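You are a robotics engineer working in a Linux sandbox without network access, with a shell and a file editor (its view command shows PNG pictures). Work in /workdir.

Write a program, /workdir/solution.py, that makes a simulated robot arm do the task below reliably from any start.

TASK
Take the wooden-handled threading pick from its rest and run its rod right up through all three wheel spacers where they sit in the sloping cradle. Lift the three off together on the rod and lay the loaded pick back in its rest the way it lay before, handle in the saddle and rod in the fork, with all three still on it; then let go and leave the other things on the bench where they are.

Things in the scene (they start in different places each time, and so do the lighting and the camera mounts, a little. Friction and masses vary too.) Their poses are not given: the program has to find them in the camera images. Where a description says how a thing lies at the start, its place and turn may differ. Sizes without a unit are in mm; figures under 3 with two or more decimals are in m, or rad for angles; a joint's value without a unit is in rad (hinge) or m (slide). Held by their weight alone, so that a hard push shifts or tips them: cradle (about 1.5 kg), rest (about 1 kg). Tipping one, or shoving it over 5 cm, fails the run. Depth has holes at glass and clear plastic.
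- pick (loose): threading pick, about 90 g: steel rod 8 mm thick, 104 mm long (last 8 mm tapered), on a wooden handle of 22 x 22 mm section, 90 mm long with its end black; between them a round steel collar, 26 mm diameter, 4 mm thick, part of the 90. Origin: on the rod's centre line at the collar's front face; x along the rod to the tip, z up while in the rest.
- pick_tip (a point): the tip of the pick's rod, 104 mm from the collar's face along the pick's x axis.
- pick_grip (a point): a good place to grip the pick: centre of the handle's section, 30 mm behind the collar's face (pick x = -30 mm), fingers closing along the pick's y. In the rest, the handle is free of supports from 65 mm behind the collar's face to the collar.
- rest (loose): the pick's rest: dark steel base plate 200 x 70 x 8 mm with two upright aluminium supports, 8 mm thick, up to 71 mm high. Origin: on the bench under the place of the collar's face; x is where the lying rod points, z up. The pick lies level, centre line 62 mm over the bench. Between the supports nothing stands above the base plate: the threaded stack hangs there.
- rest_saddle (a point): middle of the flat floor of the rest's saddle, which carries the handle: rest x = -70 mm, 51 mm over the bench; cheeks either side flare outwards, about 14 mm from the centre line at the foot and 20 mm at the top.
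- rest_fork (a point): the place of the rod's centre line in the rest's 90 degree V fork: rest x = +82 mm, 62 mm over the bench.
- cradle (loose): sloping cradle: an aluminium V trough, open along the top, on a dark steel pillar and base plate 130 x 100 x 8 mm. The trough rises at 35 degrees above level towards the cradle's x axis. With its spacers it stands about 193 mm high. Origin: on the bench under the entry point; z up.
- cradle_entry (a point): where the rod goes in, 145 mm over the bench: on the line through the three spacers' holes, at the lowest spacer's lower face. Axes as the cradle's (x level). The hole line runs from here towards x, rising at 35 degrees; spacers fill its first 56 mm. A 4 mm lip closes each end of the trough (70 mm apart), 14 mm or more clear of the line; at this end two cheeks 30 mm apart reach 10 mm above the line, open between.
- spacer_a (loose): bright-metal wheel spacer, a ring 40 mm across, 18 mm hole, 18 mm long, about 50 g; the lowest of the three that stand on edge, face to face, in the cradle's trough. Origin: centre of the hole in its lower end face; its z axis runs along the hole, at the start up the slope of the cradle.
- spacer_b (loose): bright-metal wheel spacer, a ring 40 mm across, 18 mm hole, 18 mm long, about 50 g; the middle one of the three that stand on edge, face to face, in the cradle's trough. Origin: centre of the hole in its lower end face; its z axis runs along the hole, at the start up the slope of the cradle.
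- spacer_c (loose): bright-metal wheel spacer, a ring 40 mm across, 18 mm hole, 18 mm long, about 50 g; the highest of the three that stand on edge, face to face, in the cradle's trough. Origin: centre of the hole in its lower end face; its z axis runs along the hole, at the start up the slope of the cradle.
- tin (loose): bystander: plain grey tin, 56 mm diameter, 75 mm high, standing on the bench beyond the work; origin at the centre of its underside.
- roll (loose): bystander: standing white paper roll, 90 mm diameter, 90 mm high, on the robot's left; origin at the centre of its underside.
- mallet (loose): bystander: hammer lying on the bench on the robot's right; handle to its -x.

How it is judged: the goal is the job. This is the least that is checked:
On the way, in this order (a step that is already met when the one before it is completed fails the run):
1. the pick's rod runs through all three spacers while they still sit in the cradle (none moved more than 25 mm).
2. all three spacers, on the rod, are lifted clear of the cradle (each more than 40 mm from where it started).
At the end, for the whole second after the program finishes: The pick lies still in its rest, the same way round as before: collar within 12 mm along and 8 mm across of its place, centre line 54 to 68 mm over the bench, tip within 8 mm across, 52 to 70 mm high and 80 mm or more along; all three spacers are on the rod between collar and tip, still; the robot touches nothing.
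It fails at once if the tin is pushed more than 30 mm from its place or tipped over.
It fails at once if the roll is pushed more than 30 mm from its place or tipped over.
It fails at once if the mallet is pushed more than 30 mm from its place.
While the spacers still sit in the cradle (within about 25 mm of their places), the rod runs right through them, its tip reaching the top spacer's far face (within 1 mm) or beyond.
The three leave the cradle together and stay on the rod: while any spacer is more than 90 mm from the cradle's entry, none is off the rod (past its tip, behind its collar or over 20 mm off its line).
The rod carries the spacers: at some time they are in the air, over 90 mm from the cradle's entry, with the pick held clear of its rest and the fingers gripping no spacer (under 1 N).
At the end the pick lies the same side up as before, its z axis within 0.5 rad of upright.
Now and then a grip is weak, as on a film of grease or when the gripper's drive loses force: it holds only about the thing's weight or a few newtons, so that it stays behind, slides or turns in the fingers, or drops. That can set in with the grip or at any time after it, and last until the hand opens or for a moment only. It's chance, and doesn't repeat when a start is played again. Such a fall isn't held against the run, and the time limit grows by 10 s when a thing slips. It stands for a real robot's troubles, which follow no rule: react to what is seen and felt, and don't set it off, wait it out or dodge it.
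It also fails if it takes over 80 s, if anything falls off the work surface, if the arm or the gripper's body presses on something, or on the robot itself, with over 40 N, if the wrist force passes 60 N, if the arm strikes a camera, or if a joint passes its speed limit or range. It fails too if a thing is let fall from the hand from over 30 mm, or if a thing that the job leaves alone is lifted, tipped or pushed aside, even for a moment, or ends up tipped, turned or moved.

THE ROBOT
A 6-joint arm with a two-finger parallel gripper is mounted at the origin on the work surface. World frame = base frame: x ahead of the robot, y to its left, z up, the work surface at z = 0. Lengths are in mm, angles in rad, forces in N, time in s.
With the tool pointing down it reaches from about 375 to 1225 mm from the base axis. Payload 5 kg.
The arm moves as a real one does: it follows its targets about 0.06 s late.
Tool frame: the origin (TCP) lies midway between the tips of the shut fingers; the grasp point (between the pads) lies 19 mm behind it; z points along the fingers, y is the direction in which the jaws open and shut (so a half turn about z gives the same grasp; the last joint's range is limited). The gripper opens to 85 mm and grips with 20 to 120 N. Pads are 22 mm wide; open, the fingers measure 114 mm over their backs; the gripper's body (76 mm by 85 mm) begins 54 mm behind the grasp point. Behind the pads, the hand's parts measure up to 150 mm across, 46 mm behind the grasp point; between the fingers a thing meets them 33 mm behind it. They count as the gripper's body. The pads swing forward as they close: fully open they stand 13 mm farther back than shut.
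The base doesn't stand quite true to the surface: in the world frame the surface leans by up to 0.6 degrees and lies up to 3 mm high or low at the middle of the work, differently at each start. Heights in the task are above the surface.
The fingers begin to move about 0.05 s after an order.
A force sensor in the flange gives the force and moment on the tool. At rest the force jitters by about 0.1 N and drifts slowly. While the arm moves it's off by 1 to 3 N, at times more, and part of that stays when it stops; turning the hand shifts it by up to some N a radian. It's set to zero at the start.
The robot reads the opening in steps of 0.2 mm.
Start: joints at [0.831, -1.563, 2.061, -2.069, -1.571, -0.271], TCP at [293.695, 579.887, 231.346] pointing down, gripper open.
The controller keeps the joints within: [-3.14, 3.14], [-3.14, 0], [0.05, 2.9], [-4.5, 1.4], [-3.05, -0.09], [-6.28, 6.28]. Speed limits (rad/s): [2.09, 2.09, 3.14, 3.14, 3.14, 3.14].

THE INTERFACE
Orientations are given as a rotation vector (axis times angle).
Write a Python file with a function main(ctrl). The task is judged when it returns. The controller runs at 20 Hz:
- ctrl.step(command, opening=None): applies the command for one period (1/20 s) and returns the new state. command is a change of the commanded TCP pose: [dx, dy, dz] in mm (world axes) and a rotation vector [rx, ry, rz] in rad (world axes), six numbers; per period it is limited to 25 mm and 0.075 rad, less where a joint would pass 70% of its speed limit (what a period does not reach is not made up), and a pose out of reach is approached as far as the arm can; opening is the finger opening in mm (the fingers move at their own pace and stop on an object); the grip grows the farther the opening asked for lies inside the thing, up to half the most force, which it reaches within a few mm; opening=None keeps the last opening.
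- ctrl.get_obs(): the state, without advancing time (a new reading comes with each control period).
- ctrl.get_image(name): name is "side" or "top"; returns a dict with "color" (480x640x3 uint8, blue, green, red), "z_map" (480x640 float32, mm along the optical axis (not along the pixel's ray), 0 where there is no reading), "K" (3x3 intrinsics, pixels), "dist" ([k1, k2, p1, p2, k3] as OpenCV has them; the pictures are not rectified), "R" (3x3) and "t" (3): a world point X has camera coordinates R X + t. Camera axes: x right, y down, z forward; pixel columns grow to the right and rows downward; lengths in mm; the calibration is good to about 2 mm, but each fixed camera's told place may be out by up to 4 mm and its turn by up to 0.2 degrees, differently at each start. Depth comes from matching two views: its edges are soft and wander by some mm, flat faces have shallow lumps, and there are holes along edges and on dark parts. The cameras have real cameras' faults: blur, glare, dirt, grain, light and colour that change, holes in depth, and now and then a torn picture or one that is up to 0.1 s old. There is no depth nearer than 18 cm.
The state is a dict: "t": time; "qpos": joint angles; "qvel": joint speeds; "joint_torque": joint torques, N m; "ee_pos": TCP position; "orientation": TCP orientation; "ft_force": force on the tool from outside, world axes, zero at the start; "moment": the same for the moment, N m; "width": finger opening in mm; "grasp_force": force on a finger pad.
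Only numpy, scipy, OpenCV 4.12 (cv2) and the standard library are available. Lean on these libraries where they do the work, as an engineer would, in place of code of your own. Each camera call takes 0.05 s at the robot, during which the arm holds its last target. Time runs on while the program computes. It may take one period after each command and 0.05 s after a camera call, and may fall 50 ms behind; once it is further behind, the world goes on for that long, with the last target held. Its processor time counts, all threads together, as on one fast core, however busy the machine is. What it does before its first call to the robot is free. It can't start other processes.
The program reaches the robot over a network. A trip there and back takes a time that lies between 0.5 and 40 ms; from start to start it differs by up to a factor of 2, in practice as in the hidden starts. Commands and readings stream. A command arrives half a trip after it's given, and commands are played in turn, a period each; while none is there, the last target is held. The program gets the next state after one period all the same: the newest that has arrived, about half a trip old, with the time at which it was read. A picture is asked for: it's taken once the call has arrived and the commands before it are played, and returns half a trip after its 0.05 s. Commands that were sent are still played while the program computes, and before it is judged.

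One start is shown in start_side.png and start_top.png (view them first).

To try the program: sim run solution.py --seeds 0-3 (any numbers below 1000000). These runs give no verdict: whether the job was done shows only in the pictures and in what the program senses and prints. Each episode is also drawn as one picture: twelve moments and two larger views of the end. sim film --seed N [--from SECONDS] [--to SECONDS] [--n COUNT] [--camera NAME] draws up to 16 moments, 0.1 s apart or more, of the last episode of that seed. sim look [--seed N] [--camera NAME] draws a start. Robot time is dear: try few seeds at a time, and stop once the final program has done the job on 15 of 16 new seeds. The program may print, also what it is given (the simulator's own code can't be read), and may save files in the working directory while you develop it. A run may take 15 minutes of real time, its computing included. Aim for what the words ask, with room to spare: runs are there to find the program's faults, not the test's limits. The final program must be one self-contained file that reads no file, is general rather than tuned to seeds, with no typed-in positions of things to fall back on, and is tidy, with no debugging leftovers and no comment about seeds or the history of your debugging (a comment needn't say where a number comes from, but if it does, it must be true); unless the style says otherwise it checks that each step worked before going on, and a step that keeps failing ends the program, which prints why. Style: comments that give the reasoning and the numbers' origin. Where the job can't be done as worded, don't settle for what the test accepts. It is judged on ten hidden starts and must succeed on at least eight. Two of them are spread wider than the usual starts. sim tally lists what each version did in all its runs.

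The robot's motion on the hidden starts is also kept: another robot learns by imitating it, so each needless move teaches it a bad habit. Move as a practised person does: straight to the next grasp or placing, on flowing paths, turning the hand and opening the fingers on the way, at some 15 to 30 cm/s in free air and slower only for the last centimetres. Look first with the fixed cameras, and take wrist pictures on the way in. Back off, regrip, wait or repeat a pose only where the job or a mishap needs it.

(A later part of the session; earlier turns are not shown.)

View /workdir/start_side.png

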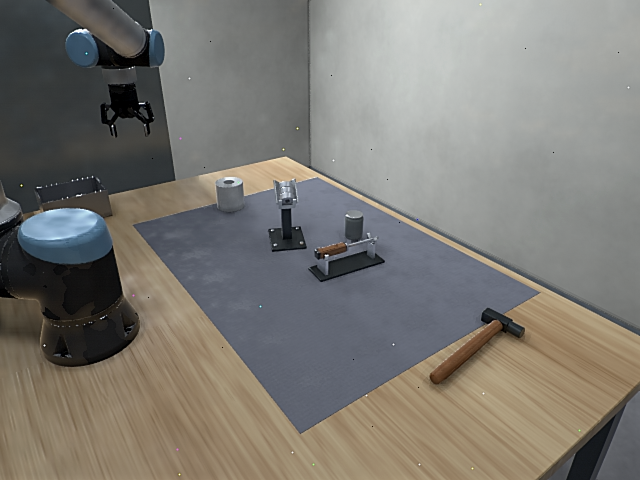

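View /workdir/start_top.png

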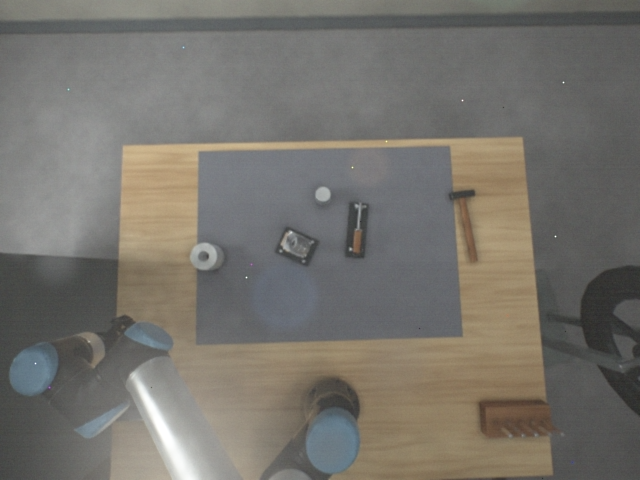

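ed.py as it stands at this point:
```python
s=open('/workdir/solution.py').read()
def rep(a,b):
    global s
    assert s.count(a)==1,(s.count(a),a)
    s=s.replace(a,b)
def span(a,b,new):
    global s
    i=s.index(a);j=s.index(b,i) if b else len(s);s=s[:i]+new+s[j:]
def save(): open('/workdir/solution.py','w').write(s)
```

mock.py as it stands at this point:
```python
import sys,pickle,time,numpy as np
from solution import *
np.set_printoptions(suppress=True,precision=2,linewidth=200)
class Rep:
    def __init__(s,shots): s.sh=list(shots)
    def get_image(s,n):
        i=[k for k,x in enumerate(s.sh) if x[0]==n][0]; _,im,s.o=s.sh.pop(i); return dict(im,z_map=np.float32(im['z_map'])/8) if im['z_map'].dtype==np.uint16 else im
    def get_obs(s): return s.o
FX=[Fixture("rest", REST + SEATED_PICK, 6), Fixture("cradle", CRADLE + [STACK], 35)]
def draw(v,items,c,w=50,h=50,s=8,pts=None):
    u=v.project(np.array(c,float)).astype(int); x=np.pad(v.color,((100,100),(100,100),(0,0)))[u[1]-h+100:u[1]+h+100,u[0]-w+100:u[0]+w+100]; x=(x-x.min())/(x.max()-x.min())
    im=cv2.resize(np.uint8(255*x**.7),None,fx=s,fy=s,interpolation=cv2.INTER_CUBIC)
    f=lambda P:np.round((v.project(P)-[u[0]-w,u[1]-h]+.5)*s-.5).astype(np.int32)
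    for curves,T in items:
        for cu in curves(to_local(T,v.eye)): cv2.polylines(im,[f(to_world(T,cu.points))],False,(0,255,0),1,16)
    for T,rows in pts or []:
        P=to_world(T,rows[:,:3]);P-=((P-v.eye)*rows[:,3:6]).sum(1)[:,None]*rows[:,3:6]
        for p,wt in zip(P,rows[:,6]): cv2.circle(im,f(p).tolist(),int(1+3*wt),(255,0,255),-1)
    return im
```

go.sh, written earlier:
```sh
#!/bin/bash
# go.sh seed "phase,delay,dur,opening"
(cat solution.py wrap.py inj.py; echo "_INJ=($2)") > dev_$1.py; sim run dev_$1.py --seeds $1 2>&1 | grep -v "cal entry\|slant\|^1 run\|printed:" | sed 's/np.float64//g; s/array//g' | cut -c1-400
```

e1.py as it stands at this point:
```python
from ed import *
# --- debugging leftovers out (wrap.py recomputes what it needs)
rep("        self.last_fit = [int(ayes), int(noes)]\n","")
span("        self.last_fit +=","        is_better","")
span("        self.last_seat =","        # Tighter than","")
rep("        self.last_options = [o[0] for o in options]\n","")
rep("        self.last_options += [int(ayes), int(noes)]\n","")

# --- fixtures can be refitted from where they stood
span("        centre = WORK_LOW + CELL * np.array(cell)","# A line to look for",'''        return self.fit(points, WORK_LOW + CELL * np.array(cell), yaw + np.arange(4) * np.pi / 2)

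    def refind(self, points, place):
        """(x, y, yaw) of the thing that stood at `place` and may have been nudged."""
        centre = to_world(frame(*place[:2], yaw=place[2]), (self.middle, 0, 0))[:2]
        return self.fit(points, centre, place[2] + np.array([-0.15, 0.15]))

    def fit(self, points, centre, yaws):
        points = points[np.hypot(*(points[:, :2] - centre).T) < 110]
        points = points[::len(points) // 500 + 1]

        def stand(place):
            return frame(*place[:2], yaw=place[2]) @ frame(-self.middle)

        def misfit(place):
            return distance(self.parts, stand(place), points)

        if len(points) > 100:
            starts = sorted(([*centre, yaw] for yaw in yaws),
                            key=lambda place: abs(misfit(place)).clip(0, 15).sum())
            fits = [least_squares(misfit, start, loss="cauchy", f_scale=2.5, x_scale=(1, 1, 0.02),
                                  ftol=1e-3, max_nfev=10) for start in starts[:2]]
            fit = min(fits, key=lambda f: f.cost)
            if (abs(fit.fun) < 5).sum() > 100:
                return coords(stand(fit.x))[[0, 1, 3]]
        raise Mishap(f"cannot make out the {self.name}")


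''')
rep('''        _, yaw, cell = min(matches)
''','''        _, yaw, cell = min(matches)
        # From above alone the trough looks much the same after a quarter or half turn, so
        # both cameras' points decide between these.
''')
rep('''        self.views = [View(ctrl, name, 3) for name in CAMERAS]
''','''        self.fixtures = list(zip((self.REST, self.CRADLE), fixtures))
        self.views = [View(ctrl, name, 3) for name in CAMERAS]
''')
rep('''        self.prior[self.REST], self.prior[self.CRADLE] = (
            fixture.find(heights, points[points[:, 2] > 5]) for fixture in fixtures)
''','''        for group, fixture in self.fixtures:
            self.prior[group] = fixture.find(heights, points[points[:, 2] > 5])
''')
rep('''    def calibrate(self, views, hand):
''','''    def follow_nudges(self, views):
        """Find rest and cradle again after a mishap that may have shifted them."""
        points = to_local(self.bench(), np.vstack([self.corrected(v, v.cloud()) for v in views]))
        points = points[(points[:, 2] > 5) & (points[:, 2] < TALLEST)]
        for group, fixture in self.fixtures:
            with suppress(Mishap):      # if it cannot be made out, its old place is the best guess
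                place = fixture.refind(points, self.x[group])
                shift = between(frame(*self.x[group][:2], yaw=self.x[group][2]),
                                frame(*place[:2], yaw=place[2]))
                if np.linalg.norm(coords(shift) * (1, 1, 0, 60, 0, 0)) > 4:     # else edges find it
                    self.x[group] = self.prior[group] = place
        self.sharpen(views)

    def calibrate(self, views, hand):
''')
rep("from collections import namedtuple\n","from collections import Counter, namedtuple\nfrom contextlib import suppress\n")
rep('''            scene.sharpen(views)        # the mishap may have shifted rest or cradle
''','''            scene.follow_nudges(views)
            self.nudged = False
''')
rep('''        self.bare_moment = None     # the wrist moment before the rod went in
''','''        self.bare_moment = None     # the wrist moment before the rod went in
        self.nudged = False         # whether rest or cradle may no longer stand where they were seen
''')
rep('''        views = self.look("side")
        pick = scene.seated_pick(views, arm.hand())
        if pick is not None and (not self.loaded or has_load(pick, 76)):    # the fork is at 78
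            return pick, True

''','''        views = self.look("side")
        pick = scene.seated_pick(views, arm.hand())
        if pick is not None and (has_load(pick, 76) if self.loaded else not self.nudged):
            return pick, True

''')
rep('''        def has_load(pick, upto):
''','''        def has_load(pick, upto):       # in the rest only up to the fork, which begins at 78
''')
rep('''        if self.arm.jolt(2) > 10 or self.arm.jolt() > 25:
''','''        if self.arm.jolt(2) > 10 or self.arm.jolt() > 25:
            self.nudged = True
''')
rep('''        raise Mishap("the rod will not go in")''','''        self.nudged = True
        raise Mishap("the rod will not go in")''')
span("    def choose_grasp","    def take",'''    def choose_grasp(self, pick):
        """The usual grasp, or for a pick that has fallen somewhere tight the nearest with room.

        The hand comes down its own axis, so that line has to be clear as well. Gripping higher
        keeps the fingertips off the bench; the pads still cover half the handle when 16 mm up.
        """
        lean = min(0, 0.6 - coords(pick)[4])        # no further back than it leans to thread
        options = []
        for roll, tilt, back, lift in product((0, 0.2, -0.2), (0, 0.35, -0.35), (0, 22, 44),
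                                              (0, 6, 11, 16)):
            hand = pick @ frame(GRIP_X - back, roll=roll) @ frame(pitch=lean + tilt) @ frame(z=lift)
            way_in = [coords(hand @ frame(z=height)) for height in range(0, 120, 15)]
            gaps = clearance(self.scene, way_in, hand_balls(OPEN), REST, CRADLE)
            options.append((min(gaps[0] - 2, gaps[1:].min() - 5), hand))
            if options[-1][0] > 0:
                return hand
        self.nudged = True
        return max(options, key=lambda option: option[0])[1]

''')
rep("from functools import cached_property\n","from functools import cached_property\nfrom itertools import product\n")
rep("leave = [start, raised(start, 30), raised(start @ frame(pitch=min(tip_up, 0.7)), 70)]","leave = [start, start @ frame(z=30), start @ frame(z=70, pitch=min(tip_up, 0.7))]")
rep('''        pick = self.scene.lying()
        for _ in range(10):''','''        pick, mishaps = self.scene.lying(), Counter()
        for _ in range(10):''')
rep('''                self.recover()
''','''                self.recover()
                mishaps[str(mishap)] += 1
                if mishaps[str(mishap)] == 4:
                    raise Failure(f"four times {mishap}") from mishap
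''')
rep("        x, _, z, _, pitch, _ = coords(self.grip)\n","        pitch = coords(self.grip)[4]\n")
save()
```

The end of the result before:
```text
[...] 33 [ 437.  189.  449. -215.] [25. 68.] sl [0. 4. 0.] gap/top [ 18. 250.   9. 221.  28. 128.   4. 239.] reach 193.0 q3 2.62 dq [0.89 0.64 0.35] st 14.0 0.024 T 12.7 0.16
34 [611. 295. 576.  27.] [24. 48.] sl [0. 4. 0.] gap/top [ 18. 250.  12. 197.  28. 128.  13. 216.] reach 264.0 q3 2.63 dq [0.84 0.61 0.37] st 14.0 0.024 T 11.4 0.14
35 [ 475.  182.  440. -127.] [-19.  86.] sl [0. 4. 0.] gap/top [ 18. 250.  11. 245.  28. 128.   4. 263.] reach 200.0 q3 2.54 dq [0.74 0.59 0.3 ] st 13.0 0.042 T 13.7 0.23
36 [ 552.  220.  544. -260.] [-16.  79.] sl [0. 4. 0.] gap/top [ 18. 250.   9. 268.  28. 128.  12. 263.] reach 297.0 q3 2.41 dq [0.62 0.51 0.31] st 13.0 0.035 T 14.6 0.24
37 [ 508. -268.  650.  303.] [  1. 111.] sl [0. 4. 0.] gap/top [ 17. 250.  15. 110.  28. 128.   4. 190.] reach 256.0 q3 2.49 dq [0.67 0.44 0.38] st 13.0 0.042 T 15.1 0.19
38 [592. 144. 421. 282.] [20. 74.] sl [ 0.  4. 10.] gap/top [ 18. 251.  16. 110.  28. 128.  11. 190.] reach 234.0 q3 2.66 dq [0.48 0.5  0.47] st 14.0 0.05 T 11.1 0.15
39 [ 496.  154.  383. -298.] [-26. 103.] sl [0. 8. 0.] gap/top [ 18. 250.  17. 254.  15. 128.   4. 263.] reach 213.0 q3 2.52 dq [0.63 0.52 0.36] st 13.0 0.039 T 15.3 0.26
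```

```bash
cd /workdir && cat > e1.py <<'E'
from ed import *
rep("(0, 0.35, -0.35), (0, 22, 44),\n                                              (0, 6, 11, 16)):","(0, 0.35, -0.35), (0, 22),\n                                              (0, 6, 11, 16)):")
rep('''        keeps the fingertips off the bench; the pads still cover half the handle when 16 mm up.
''','''        keeps the fingertips off the bench: 16 mm up the pads still cover half the handle. More
        than 22 mm further back they would come down on the saddle's cheeks.
''')
save()
E
python e1.py; sed -i 's/if t>_S\[.t0.\]+dur or/if all(o["grasp_force"]==0 for o in _LOG["obs"][-3:]) or t>_S["t0"]+dur or/' inj.py; cat inj.py | tail -2
cat >> wrap.py <<'E'
_tr(Scene,'held_pick',lambda s,r,a:print('  grip now',coords(r)[[0,2,4]]*(1,1,57.3),s.tally(a[0],a[1]@r,a[1])) if r is not a[2] else 0,False)
E
sed -i "/' held',getattr/d" wrap.py
./go.sh 43 "'insert',1.2,30,22.0"; ./go.sh 44 "'put_back',1.8,30,21.9"
```

```text
    if all(o["grasp_force"]==0 for o in _LOG["obs"][-3:]) or t>_S["t0"]+dur or (opening or 0)>30: _S['done']=True;return _S['last']
    return val
seed 43: ran (29.45 s, 0.97 s of it while the program computed)
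  peaks (forces smoothed over 0.04 s; joint_speed as a share of its limit): {'wrist_N': 3.81, 'joint_speed': 0.38}
     INJECT ('insert', 1.2, 30, 22.0) 9.3083
    9.6 s: the grip went weak
     seated True []
     seated True []
     stack 66.0
    Done: the pick lies in its rest with the three spacers on its rod.
     dips [(9.41, 34), (9.46, 7), (9.51, 6), (9.56, 6), (9.61, 6), (9.66, 6), (9.71, 6), (9.76, 6), (9.81, 6), (9.86, 6), (9.91, 6), (9.96, 6)] 122
    LOG /workdir/data/r9884.pkl [('take', 0), ('cal', 4.4), ('cal', 8.1), ('insert', 8.1), ('recover', 9.6), ('put_back', 10.6), ('let_go', 15.8), ('find_pick', 16.0), ('take', 16.1), ('cal', 20.1), ('insert', 20.1), ('put_back', 22.1), ('let_go', 26.8), ('find_pick', 27.7)]
seed 43 drawn, picture: /workdir/pics/film_25_43.png
seed 44: stopped at 14.87 s: the arm or the gripper's body pressed on something with over 40 N (14.87 s, 1.19 s of it while the program computed)
  peaks (forces smoothed over 0.04 s; joint_speed as a share of its limit): {'wrist_N': 10.91, 'joint_speed': 0.7}
     INJECT ('put_back', 1.8, 30, 21.9) 11.6917
    12.0 s: the grip went weak
      grip now [ 19.56  -1.23 -40.32] (np.int64(29), np.int64(9))
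     dips [(11.79, 15), (11.84, 9), (11.89, 5), (11.94, 5), (11.99, 5), (12.04, 5), (12.09, 6), (12.14, 6), (12.68, 6), (12.73, 6), (12.78, 6), (12.83, 6)] 50
    LOG /workdir/data/r14364.pkl [('take', 0), ('cal', 3.6), ('cal', 7.9), ('insert', 7.9), ('put_back', 9.9), ('recover', 12.0), ('put_back', 12.1)]
seed 44 drawn, picture: /workdir/pics/film_26_44.png
```

```bash
cd /workdir && export OPENBLAS_NUM_THREADS=1; sim film --seed 44 --from 11.6 --to 14.9 --n 16 --camera side; python - <<'E'
from mock import *
L=pickle.load(open('data/r14364.pkl','rb'));rp=Rep(L['shots']);S=Scene(rp,FX);print(S.x[17:23])
for o in L['obs']:
    if 11.6<o['t']:
        rp.o=o;A=Arm(rp);H=A.hand()
        print(round(o['t'],2),coords(between(S.rest(),H))*[1,1,1,57,57,57],o['ft_force'],A.moments[0],round(o['grasp_force']),o['qpos'],np.ravel(wrist_place([coords(H)])).round())
E
```

View /workdir/pics/film_26_44.png

```text
picture: /workdir/pics/part_1_44.png
[ 443.74  321.58   -0.12  528.97 -125.54    1.91]
11.64 [ 112.82 -351.35  255.74   82.25   27.34    0.29] [ 0.44 -1.97 -4.57] [0.05 0.27 0.02] 59 [-0.67 -1.82  2.29 -1.83 -1.14 -2.04] [ -1. 359. 339.]
11.69 [ 109.82 -343.45  256.62   80.4    26.92    0.3 ] [-0.37 -2.53 -1.9 ] [0.06 0.26 0.04] 59 [-0.66 -1.84  2.3  -1.85 -1.14 -1.99] [ -1. 349. 338.]
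11.74 [ 106.83 -335.55  257.4    78.55   26.5     0.31] [-0.5  -1.85 -1.85] [0.09 0.27 0.03] 59 [-0.65 -1.86  2.31 -1.87 -1.14 -1.94] [ -1. 340. 336.]
11.79 [ 103.82 -327.66  258.06   76.7    26.07    0.32] [ 0.9  -1.89 -2.89] [0.02 0.27 0.  ] 15 [-0.63 -1.87  2.33 -1.89 -1.14 -1.89] [ -1. 331. 335.]
11.84 [ 100.83 -319.76  258.66   74.84   25.65    0.32] [ 0.14 -2.56 -2.15] [0.09 0.32 0.01] 9 [-0.62 -1.89  2.34 -1.91 -1.14 -1.84] [ -1. 322. 334.]
11.89 [  97.83 -311.83  259.15   72.99   25.23    0.33] [-0.69 -0.89 -0.28] [0.05 0.23 0.03] 5 [-0.6  -1.9   2.35 -1.93 -1.14 -1.79] [ -1. 314. 332.]
11.94 [  94.85 -304.    259.52   71.15   24.81    0.33] [ 0.36 -0.66 -0.92] [0.18 0.04 0.03] 5 [-0.59 -1.92  2.36 -1.95 -1.14 -1.73] [ -1. 306. 330.]
11.99 [  92.29 -297.47  259.74   69.68   24.48    0.33] [-1.2   0.95 -1.05] [ 0.3  -0.06  0.03] 5 [-0.57 -1.93  2.37 -1.97 -1.15 -1.69] [ -1. 300. 329.]
12.04 [  90.74 -293.51  259.9    68.81   24.28    0.32] [-1.47  1.48 -0.97] [ 0.31 -0.08  0.05] 5 [-0.57 -1.94  2.38 -1.98 -1.15 -1.66] [ -1. 297. 328.]
12.09 [  90.15 -292.09  259.89   68.51   24.21    0.33] [-0.77 -0.68 -2.4 ] [0.16 0.32 0.04] 6 [-0.56 -1.94  2.38 -1.98 -1.15 -1.66] [ -1. 296. 328.]
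12.14 [  90.13 -291.97  259.88   68.46   24.2     0.33] [-0.38 -1.93 -1.3 ] [0.05 0.21 0.04] 6 [-0.56 -1.94  2.38 -1.98 -1.15 -1.65] [ -1. 295. 328.]
12.68 [  90.4  -292.33  259.95   68.42   24.2     0.33] [-0.45 -1.74 -1.83] [0.02 0.25 0.03] 6 [-0.56 -1.94  2.38 -1.98 -1.15 -1.65] [ -1. 296. 328.]
12.73 [  90.24 -292.54  260.39   68.41   24.21    0.35] [-0.43 -2.01 -1.73] [0.04 0.27 0.03] 6 [-0.56 -1.94  2.38 -1.98 -1.15 -1.65] [ -1. 296. 328.]
12.78 [  90.07 -292.97  261.44   68.41   24.23    0.35] [-0.08 -1.26 -1.77] [0.01 0.23 0.03] 6 [-0.57 -1.94  2.38 -1.98 -1.15 -1.66] [ -1. 295. 329.]
12.83 [  89.81 -293.61  263.02   68.42   24.31    0.36] [-0.3  -1.61 -1.68] [0.04 0.26 0.01] 6 [-0.57 -1.94  2.38 -1.97 -1.15 -1.66] [ -1. 295. 331.]
12.88 [  89.54 -294.43  264.96   68.42   24.46    0.35] [-0.71 -1.16 -1.44] [0.04 0.23 0.04] 6 [-0.57 -1.95  2.38 -1.97 -1.15 -1.66] [ -1. 295. 333.]
12.93 [  89.26 -295.29  267.04   68.42   24.69    0.34] [-0.39 -0.46 -1.77] [0.02 0.2  0.03] 6 [-0.58 -1.95  2.37 -1.96 -1.14 -1.67] [ -1. 294. 335.]
12.98 [  88.81 -296.34  269.58   68.42   25.1     0.35] [ 0.38 -0.51 -2.5 ] [0.02 0.19 0.04] 6 [-0.58 -1.95  2.37 -1.95 -1.14 -1.68] [ -1. 293. 337.]
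13.03 [  88.25 -297.69  272.94   68.42   25.85    0.35] [ 0.17 -0.47 -1.08] [0.03 0.21 0.04] 6 [-0.59 -1.96  2.37 -1.93 -1.12 -1.69] [ -1. 291. 339.]
13.08 [  87.6  -299.3   277.     68.42   27.02    0.35] [ 0.37 -1.44 -1.61] [0.05 0.21 0.03] 6 [-0.61 -1.97  2.37 -1.91 -1.1  -1.71] [ -1. 289. 342.]
13.13 [  86.89 -301.03  281.45   68.4    28.66    0.34] [-0.21 -2.02 -1.04] [0.05 0.23 0.03] 6 [-0.63 -1.97  2.37 -1.89 -1.08 -1.74] [ -1. 287. 345.]
13.18 [  86.11 -302.77  285.97   68.36   30.78    0.34] [-0.64 -1.78 -1.11] [0.04 0.26 0.05] 6 [-0.66 -1.98  2.37 -1.86 -1.04 -1.77] [ -1. 284. 347.]
13.23 [  85.32 -304.37  290.27   68.3    33.23    0.33] [-0.11 -2.94 -0.51] [0.03 0.28 0.04] 6 [-0.69 -1.99  2.37 -1.83 -1.   -1.81] [ -1. 281. 349.]
13.28 [  84.55 -305.74  294.11   68.2    35.84    0.33] [-0.27 -1.27 -1.14] [0.05 0.33 0.02] 6 [-0.72 -2.    2.37 -1.79 -0.96 -1.85] [ -1. 279. 349.]
13.33 [  83.81 -306.85  297.45   68.07   38.5     0.34] [-0.6  -3.27 -1.77] [0.06 0.34 0.03] 6 [-0.74 -2.    2.37 -1.75 -0.92 -1.89] [ -1. 276. 349.]
13.38 [  83.07 -307.67  300.4    67.91   41.2     0.35] [-1.99 -3.42 -0.52] [0.05 0.37 0.03] 6 [-0.77 -2.    2.38 -1.71 -0.88 -1.93] [ -1. 275. 348.]
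13.43 [  82.33 -308.2   303.     67.72   43.93    0.36] [-1.75 -3.36 -0.7 ] [0.05 0.36 0.03] 6 [-0.8  -2.01  2.38 -1.67 -0.84 -1.98] [ -1. 273. 347.]
13.48 [  81.57 -308.44  305.32   67.48   46.67    0.38] [-0.47 -3.25 -0.78] [0.06 0.39 0.03] 6 [-0.82 -2.01  2.38 -1.63 -0.81 -2.02] [ -1. 272. 346.]
13.53 [  80.76 -308.35  307.31   67.18   49.43    0.4 ] [-2.77 -4.45 -1.01] [0.04 0.38 0.02] 6 [-0.85 -2.01  2.39 -1.59 -0.77 -2.07] [ -1. 272. 343.]
13.58 [  79.86 -307.84  308.98   66.78   52.18    0.43] [-1.13 -4.4  -1.75] [0.02 0.39 0.02] 6 [-0.87 -2.01  2.39 -1.54 -0.73 -2.12] [ -1. 271. 340.]
13.63 [  78.76 -306.64  310.14   66.24   54.85    0.47] [-0.42 -5.1  -1.44] [0.   0.38 0.03] 6 [-0.89 -2.01  2.4  -1.5  -0.7  -2.16] [ -1. 269. 337.]
13.68 [  77.56 -304.69  310.61   65.52   57.2     0.51] [-1.66 -5.55 -1.45] [0.01 0.51 0.02] 6 [-0.9  -2.01  2.41 -1.46 -0.67 -2.2 ] [ -1. 266. 332.]
13.73 [  76.17 -301.76  310.15   64.62   59.04    0.56] [-2.53 -5.24 -1.49] [0.01 0.49 0.01] 6 [-0.92 -2.01  2.42 -1.44 -0.64 -2.22] [ -1. 261. 327.]
13.78 [  74.62 -297.75  308.72   63.54   60.34    0.6 ] [-1.79 -5.32 -1.35] [-0.05  0.47  0.04] 6 [-0.92 -2.03  2.44 -1.43 -0.62 -2.22] [ -1. 254. 322.]
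13.83 [  72.73 -292.37  306.24   62.23   61.17    0.63] [-1.22 -5.63  0.01] [-0.03  0.46  0.02] 6 [-0.93 -2.04  2.46 -1.44 -0.59 -2.21] [ -1. 243. 315.]
13.88 [  70.5  -285.57  302.67   60.69   61.58    0.67] [-1.11 -5.85  2.06] [0.03 0.44 0.02] 6 [-0.93 -2.07  2.49 -1.47 -0.58 -2.17] [ -1. 230. 307.]
13.93 [  68.03 -278.02  298.37   59.03   61.65    0.7 ] [-2.28 -4.81  1.96] [0.1  0.45 0.01] 6 [-0.92 -2.1   2.52 -1.52 -0.56 -2.12] [ -1. 214. 297.]
13.98 [  65.55 -270.27  293.82   57.38   61.51    0.71] [-2.83 -3.07 -1.98] [0.11 0.45 0.03] 6 [-0.92 -2.12  2.55 -1.58 -0.55 -2.05] [ -1. 199. 287.]
14.03 [  63.13 -262.55  289.27   55.76   61.24    0.69] [-2.82 -4.9  -1.79] [0.13 0.45 0.03] 6 [-0.91 -2.15  2.58 -1.64 -0.53 -1.98] [ -1. 183. 277.]
14.08 [  60.76 -254.87  284.68   54.16   60.91    0.67] [-1.61 -4.67 -0.97] [0.11 0.43 0.03] 6 [-0.9  -2.18  2.61 -1.71 -0.53 -1.91] [ -1. 169. 266.]
14.13 [  58.44 -247.29  280.12   52.57   60.55    0.65] [-1.05 -4.31 -2.76] [0.12 0.42 0.02] 6 [-0.88 -2.2   2.64 -1.79 -0.52 -1.82] [ -1. 155. 254.]
14.18 [  56.15 -239.87  275.64   51.02   60.2     0.63] [-2.42 -3.97 -3.09] [ 0.14  0.45 -0.  ] 6 [-0.87 -2.22  2.67 -1.87 -0.52 -1.74] [ -1. 143. 242.]
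14.23 [  53.95 -232.72  271.29   49.51   59.84    0.62] [-2.67 -3.82 -1.3 ] [0.13 0.44 0.02] 6 [-0.85 -2.24  2.7  -1.96 -0.52 -1.65] [ -1. 132. 230.]
14.28 [  51.84 -225.78  267.13   48.05   59.51    0.59] [-1.12 -2.85 -0.27] [ 0.1   0.42 -0.  ] 6 [-0.83 -2.25  2.72 -2.05 -0.53 -1.56] [ -1. 123. 218.]
14.33 [  49.77 -219.    263.04   46.62   59.18    0.58] [-2.36 -4.2  -0.7 ] [0.1  0.43 0.01] 6 [-0.81 -2.26  2.75 -2.15 -0.54 -1.47] [ -1. 115. 206.]
14.38 [  47.73 -212.32  258.97   45.2    58.85    0.57] [-2.69 -5.23 -1.77] [0.08 0.44 0.  ] 6 [-0.79 -2.26  2.77 -2.25 -0.55 -1.38] [ -1. 108. 194.]
14.43 [  45.71 -205.69  255.     43.82   58.53    0.54] [-1.29 -4.36 -1.28] [0.08 0.41 0.  ] 6 [-0.77 -2.25  2.79 -2.35 -0.56 -1.29] [ -1. 103. 182.]
14.48 [  43.7  -199.11  251.03   42.43   58.2     0.53] [-2.91 -4.28 -1.73] [0.1  0.43 0.02] 6 [-0.74 -2.24  2.81 -2.46 -0.58 -1.2 ] [ -1.  99. 171.]
14.53 [  41.7  -192.63  247.1    41.06   57.89    0.51] [-1.47 -3.64 -1.25] [0.08 0.43 0.01] 6 [-0.71 -2.22  2.83 -2.57 -0.6  -1.12] [ -1.  97. 160.]
14.58 [  39.76 -186.26  243.23   39.72   57.57    0.5 ] [-3.29 -3.47 -2.67] [0.06 0.43 0.02] 6 [-0.68 -2.19  2.85 -2.68 -0.63 -1.03] [ -1.  96. 150.]
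14.63 [  37.84 -179.96  239.37   38.38   57.24    0.5 ] [-1.87 -3.91 -1.68] [0.03 0.44 0.03] 6 [-0.64 -2.16  2.86 -2.79 -0.66 -0.95] [ -1.  95. 141.]
14.68 [  35.94 -173.63  235.51   37.05   56.92    0.48] [-1.71 -4.38 -0.43] [0.01 0.41 0.01] 6 [-0.61 -2.12  2.87 -2.9  -0.7  -0.87] [ -1.  96. 132.]
14.73 [  33.99 -167.15  231.55   35.68   56.58    0.47] [-1.19 -4.63  0.14] [-0.01  0.42  0.  ] 6 [-0.57 -2.08  2.88 -3.01 -0.74 -0.8 ] [ -1.  98. 124.]
14.78 [  31.97 -160.43  227.43   34.25   56.23    0.46] [-2.78 -6.12 -0.75] [-0.07  0.43 -0.  ] 6 [-0.52 -2.03  2.89 -3.12 -0.79 -0.72] [ -1. 101. 116.]
14.83 [  29.83 -153.32  223.14   32.73   55.86    0.44] [-2.51 -5.55 -1.03] [0.01 0.44 0.02] 6 [-0.47 -1.97  2.9  -3.23 -0.84 -0.64] [ -0. 105. 109.]
```

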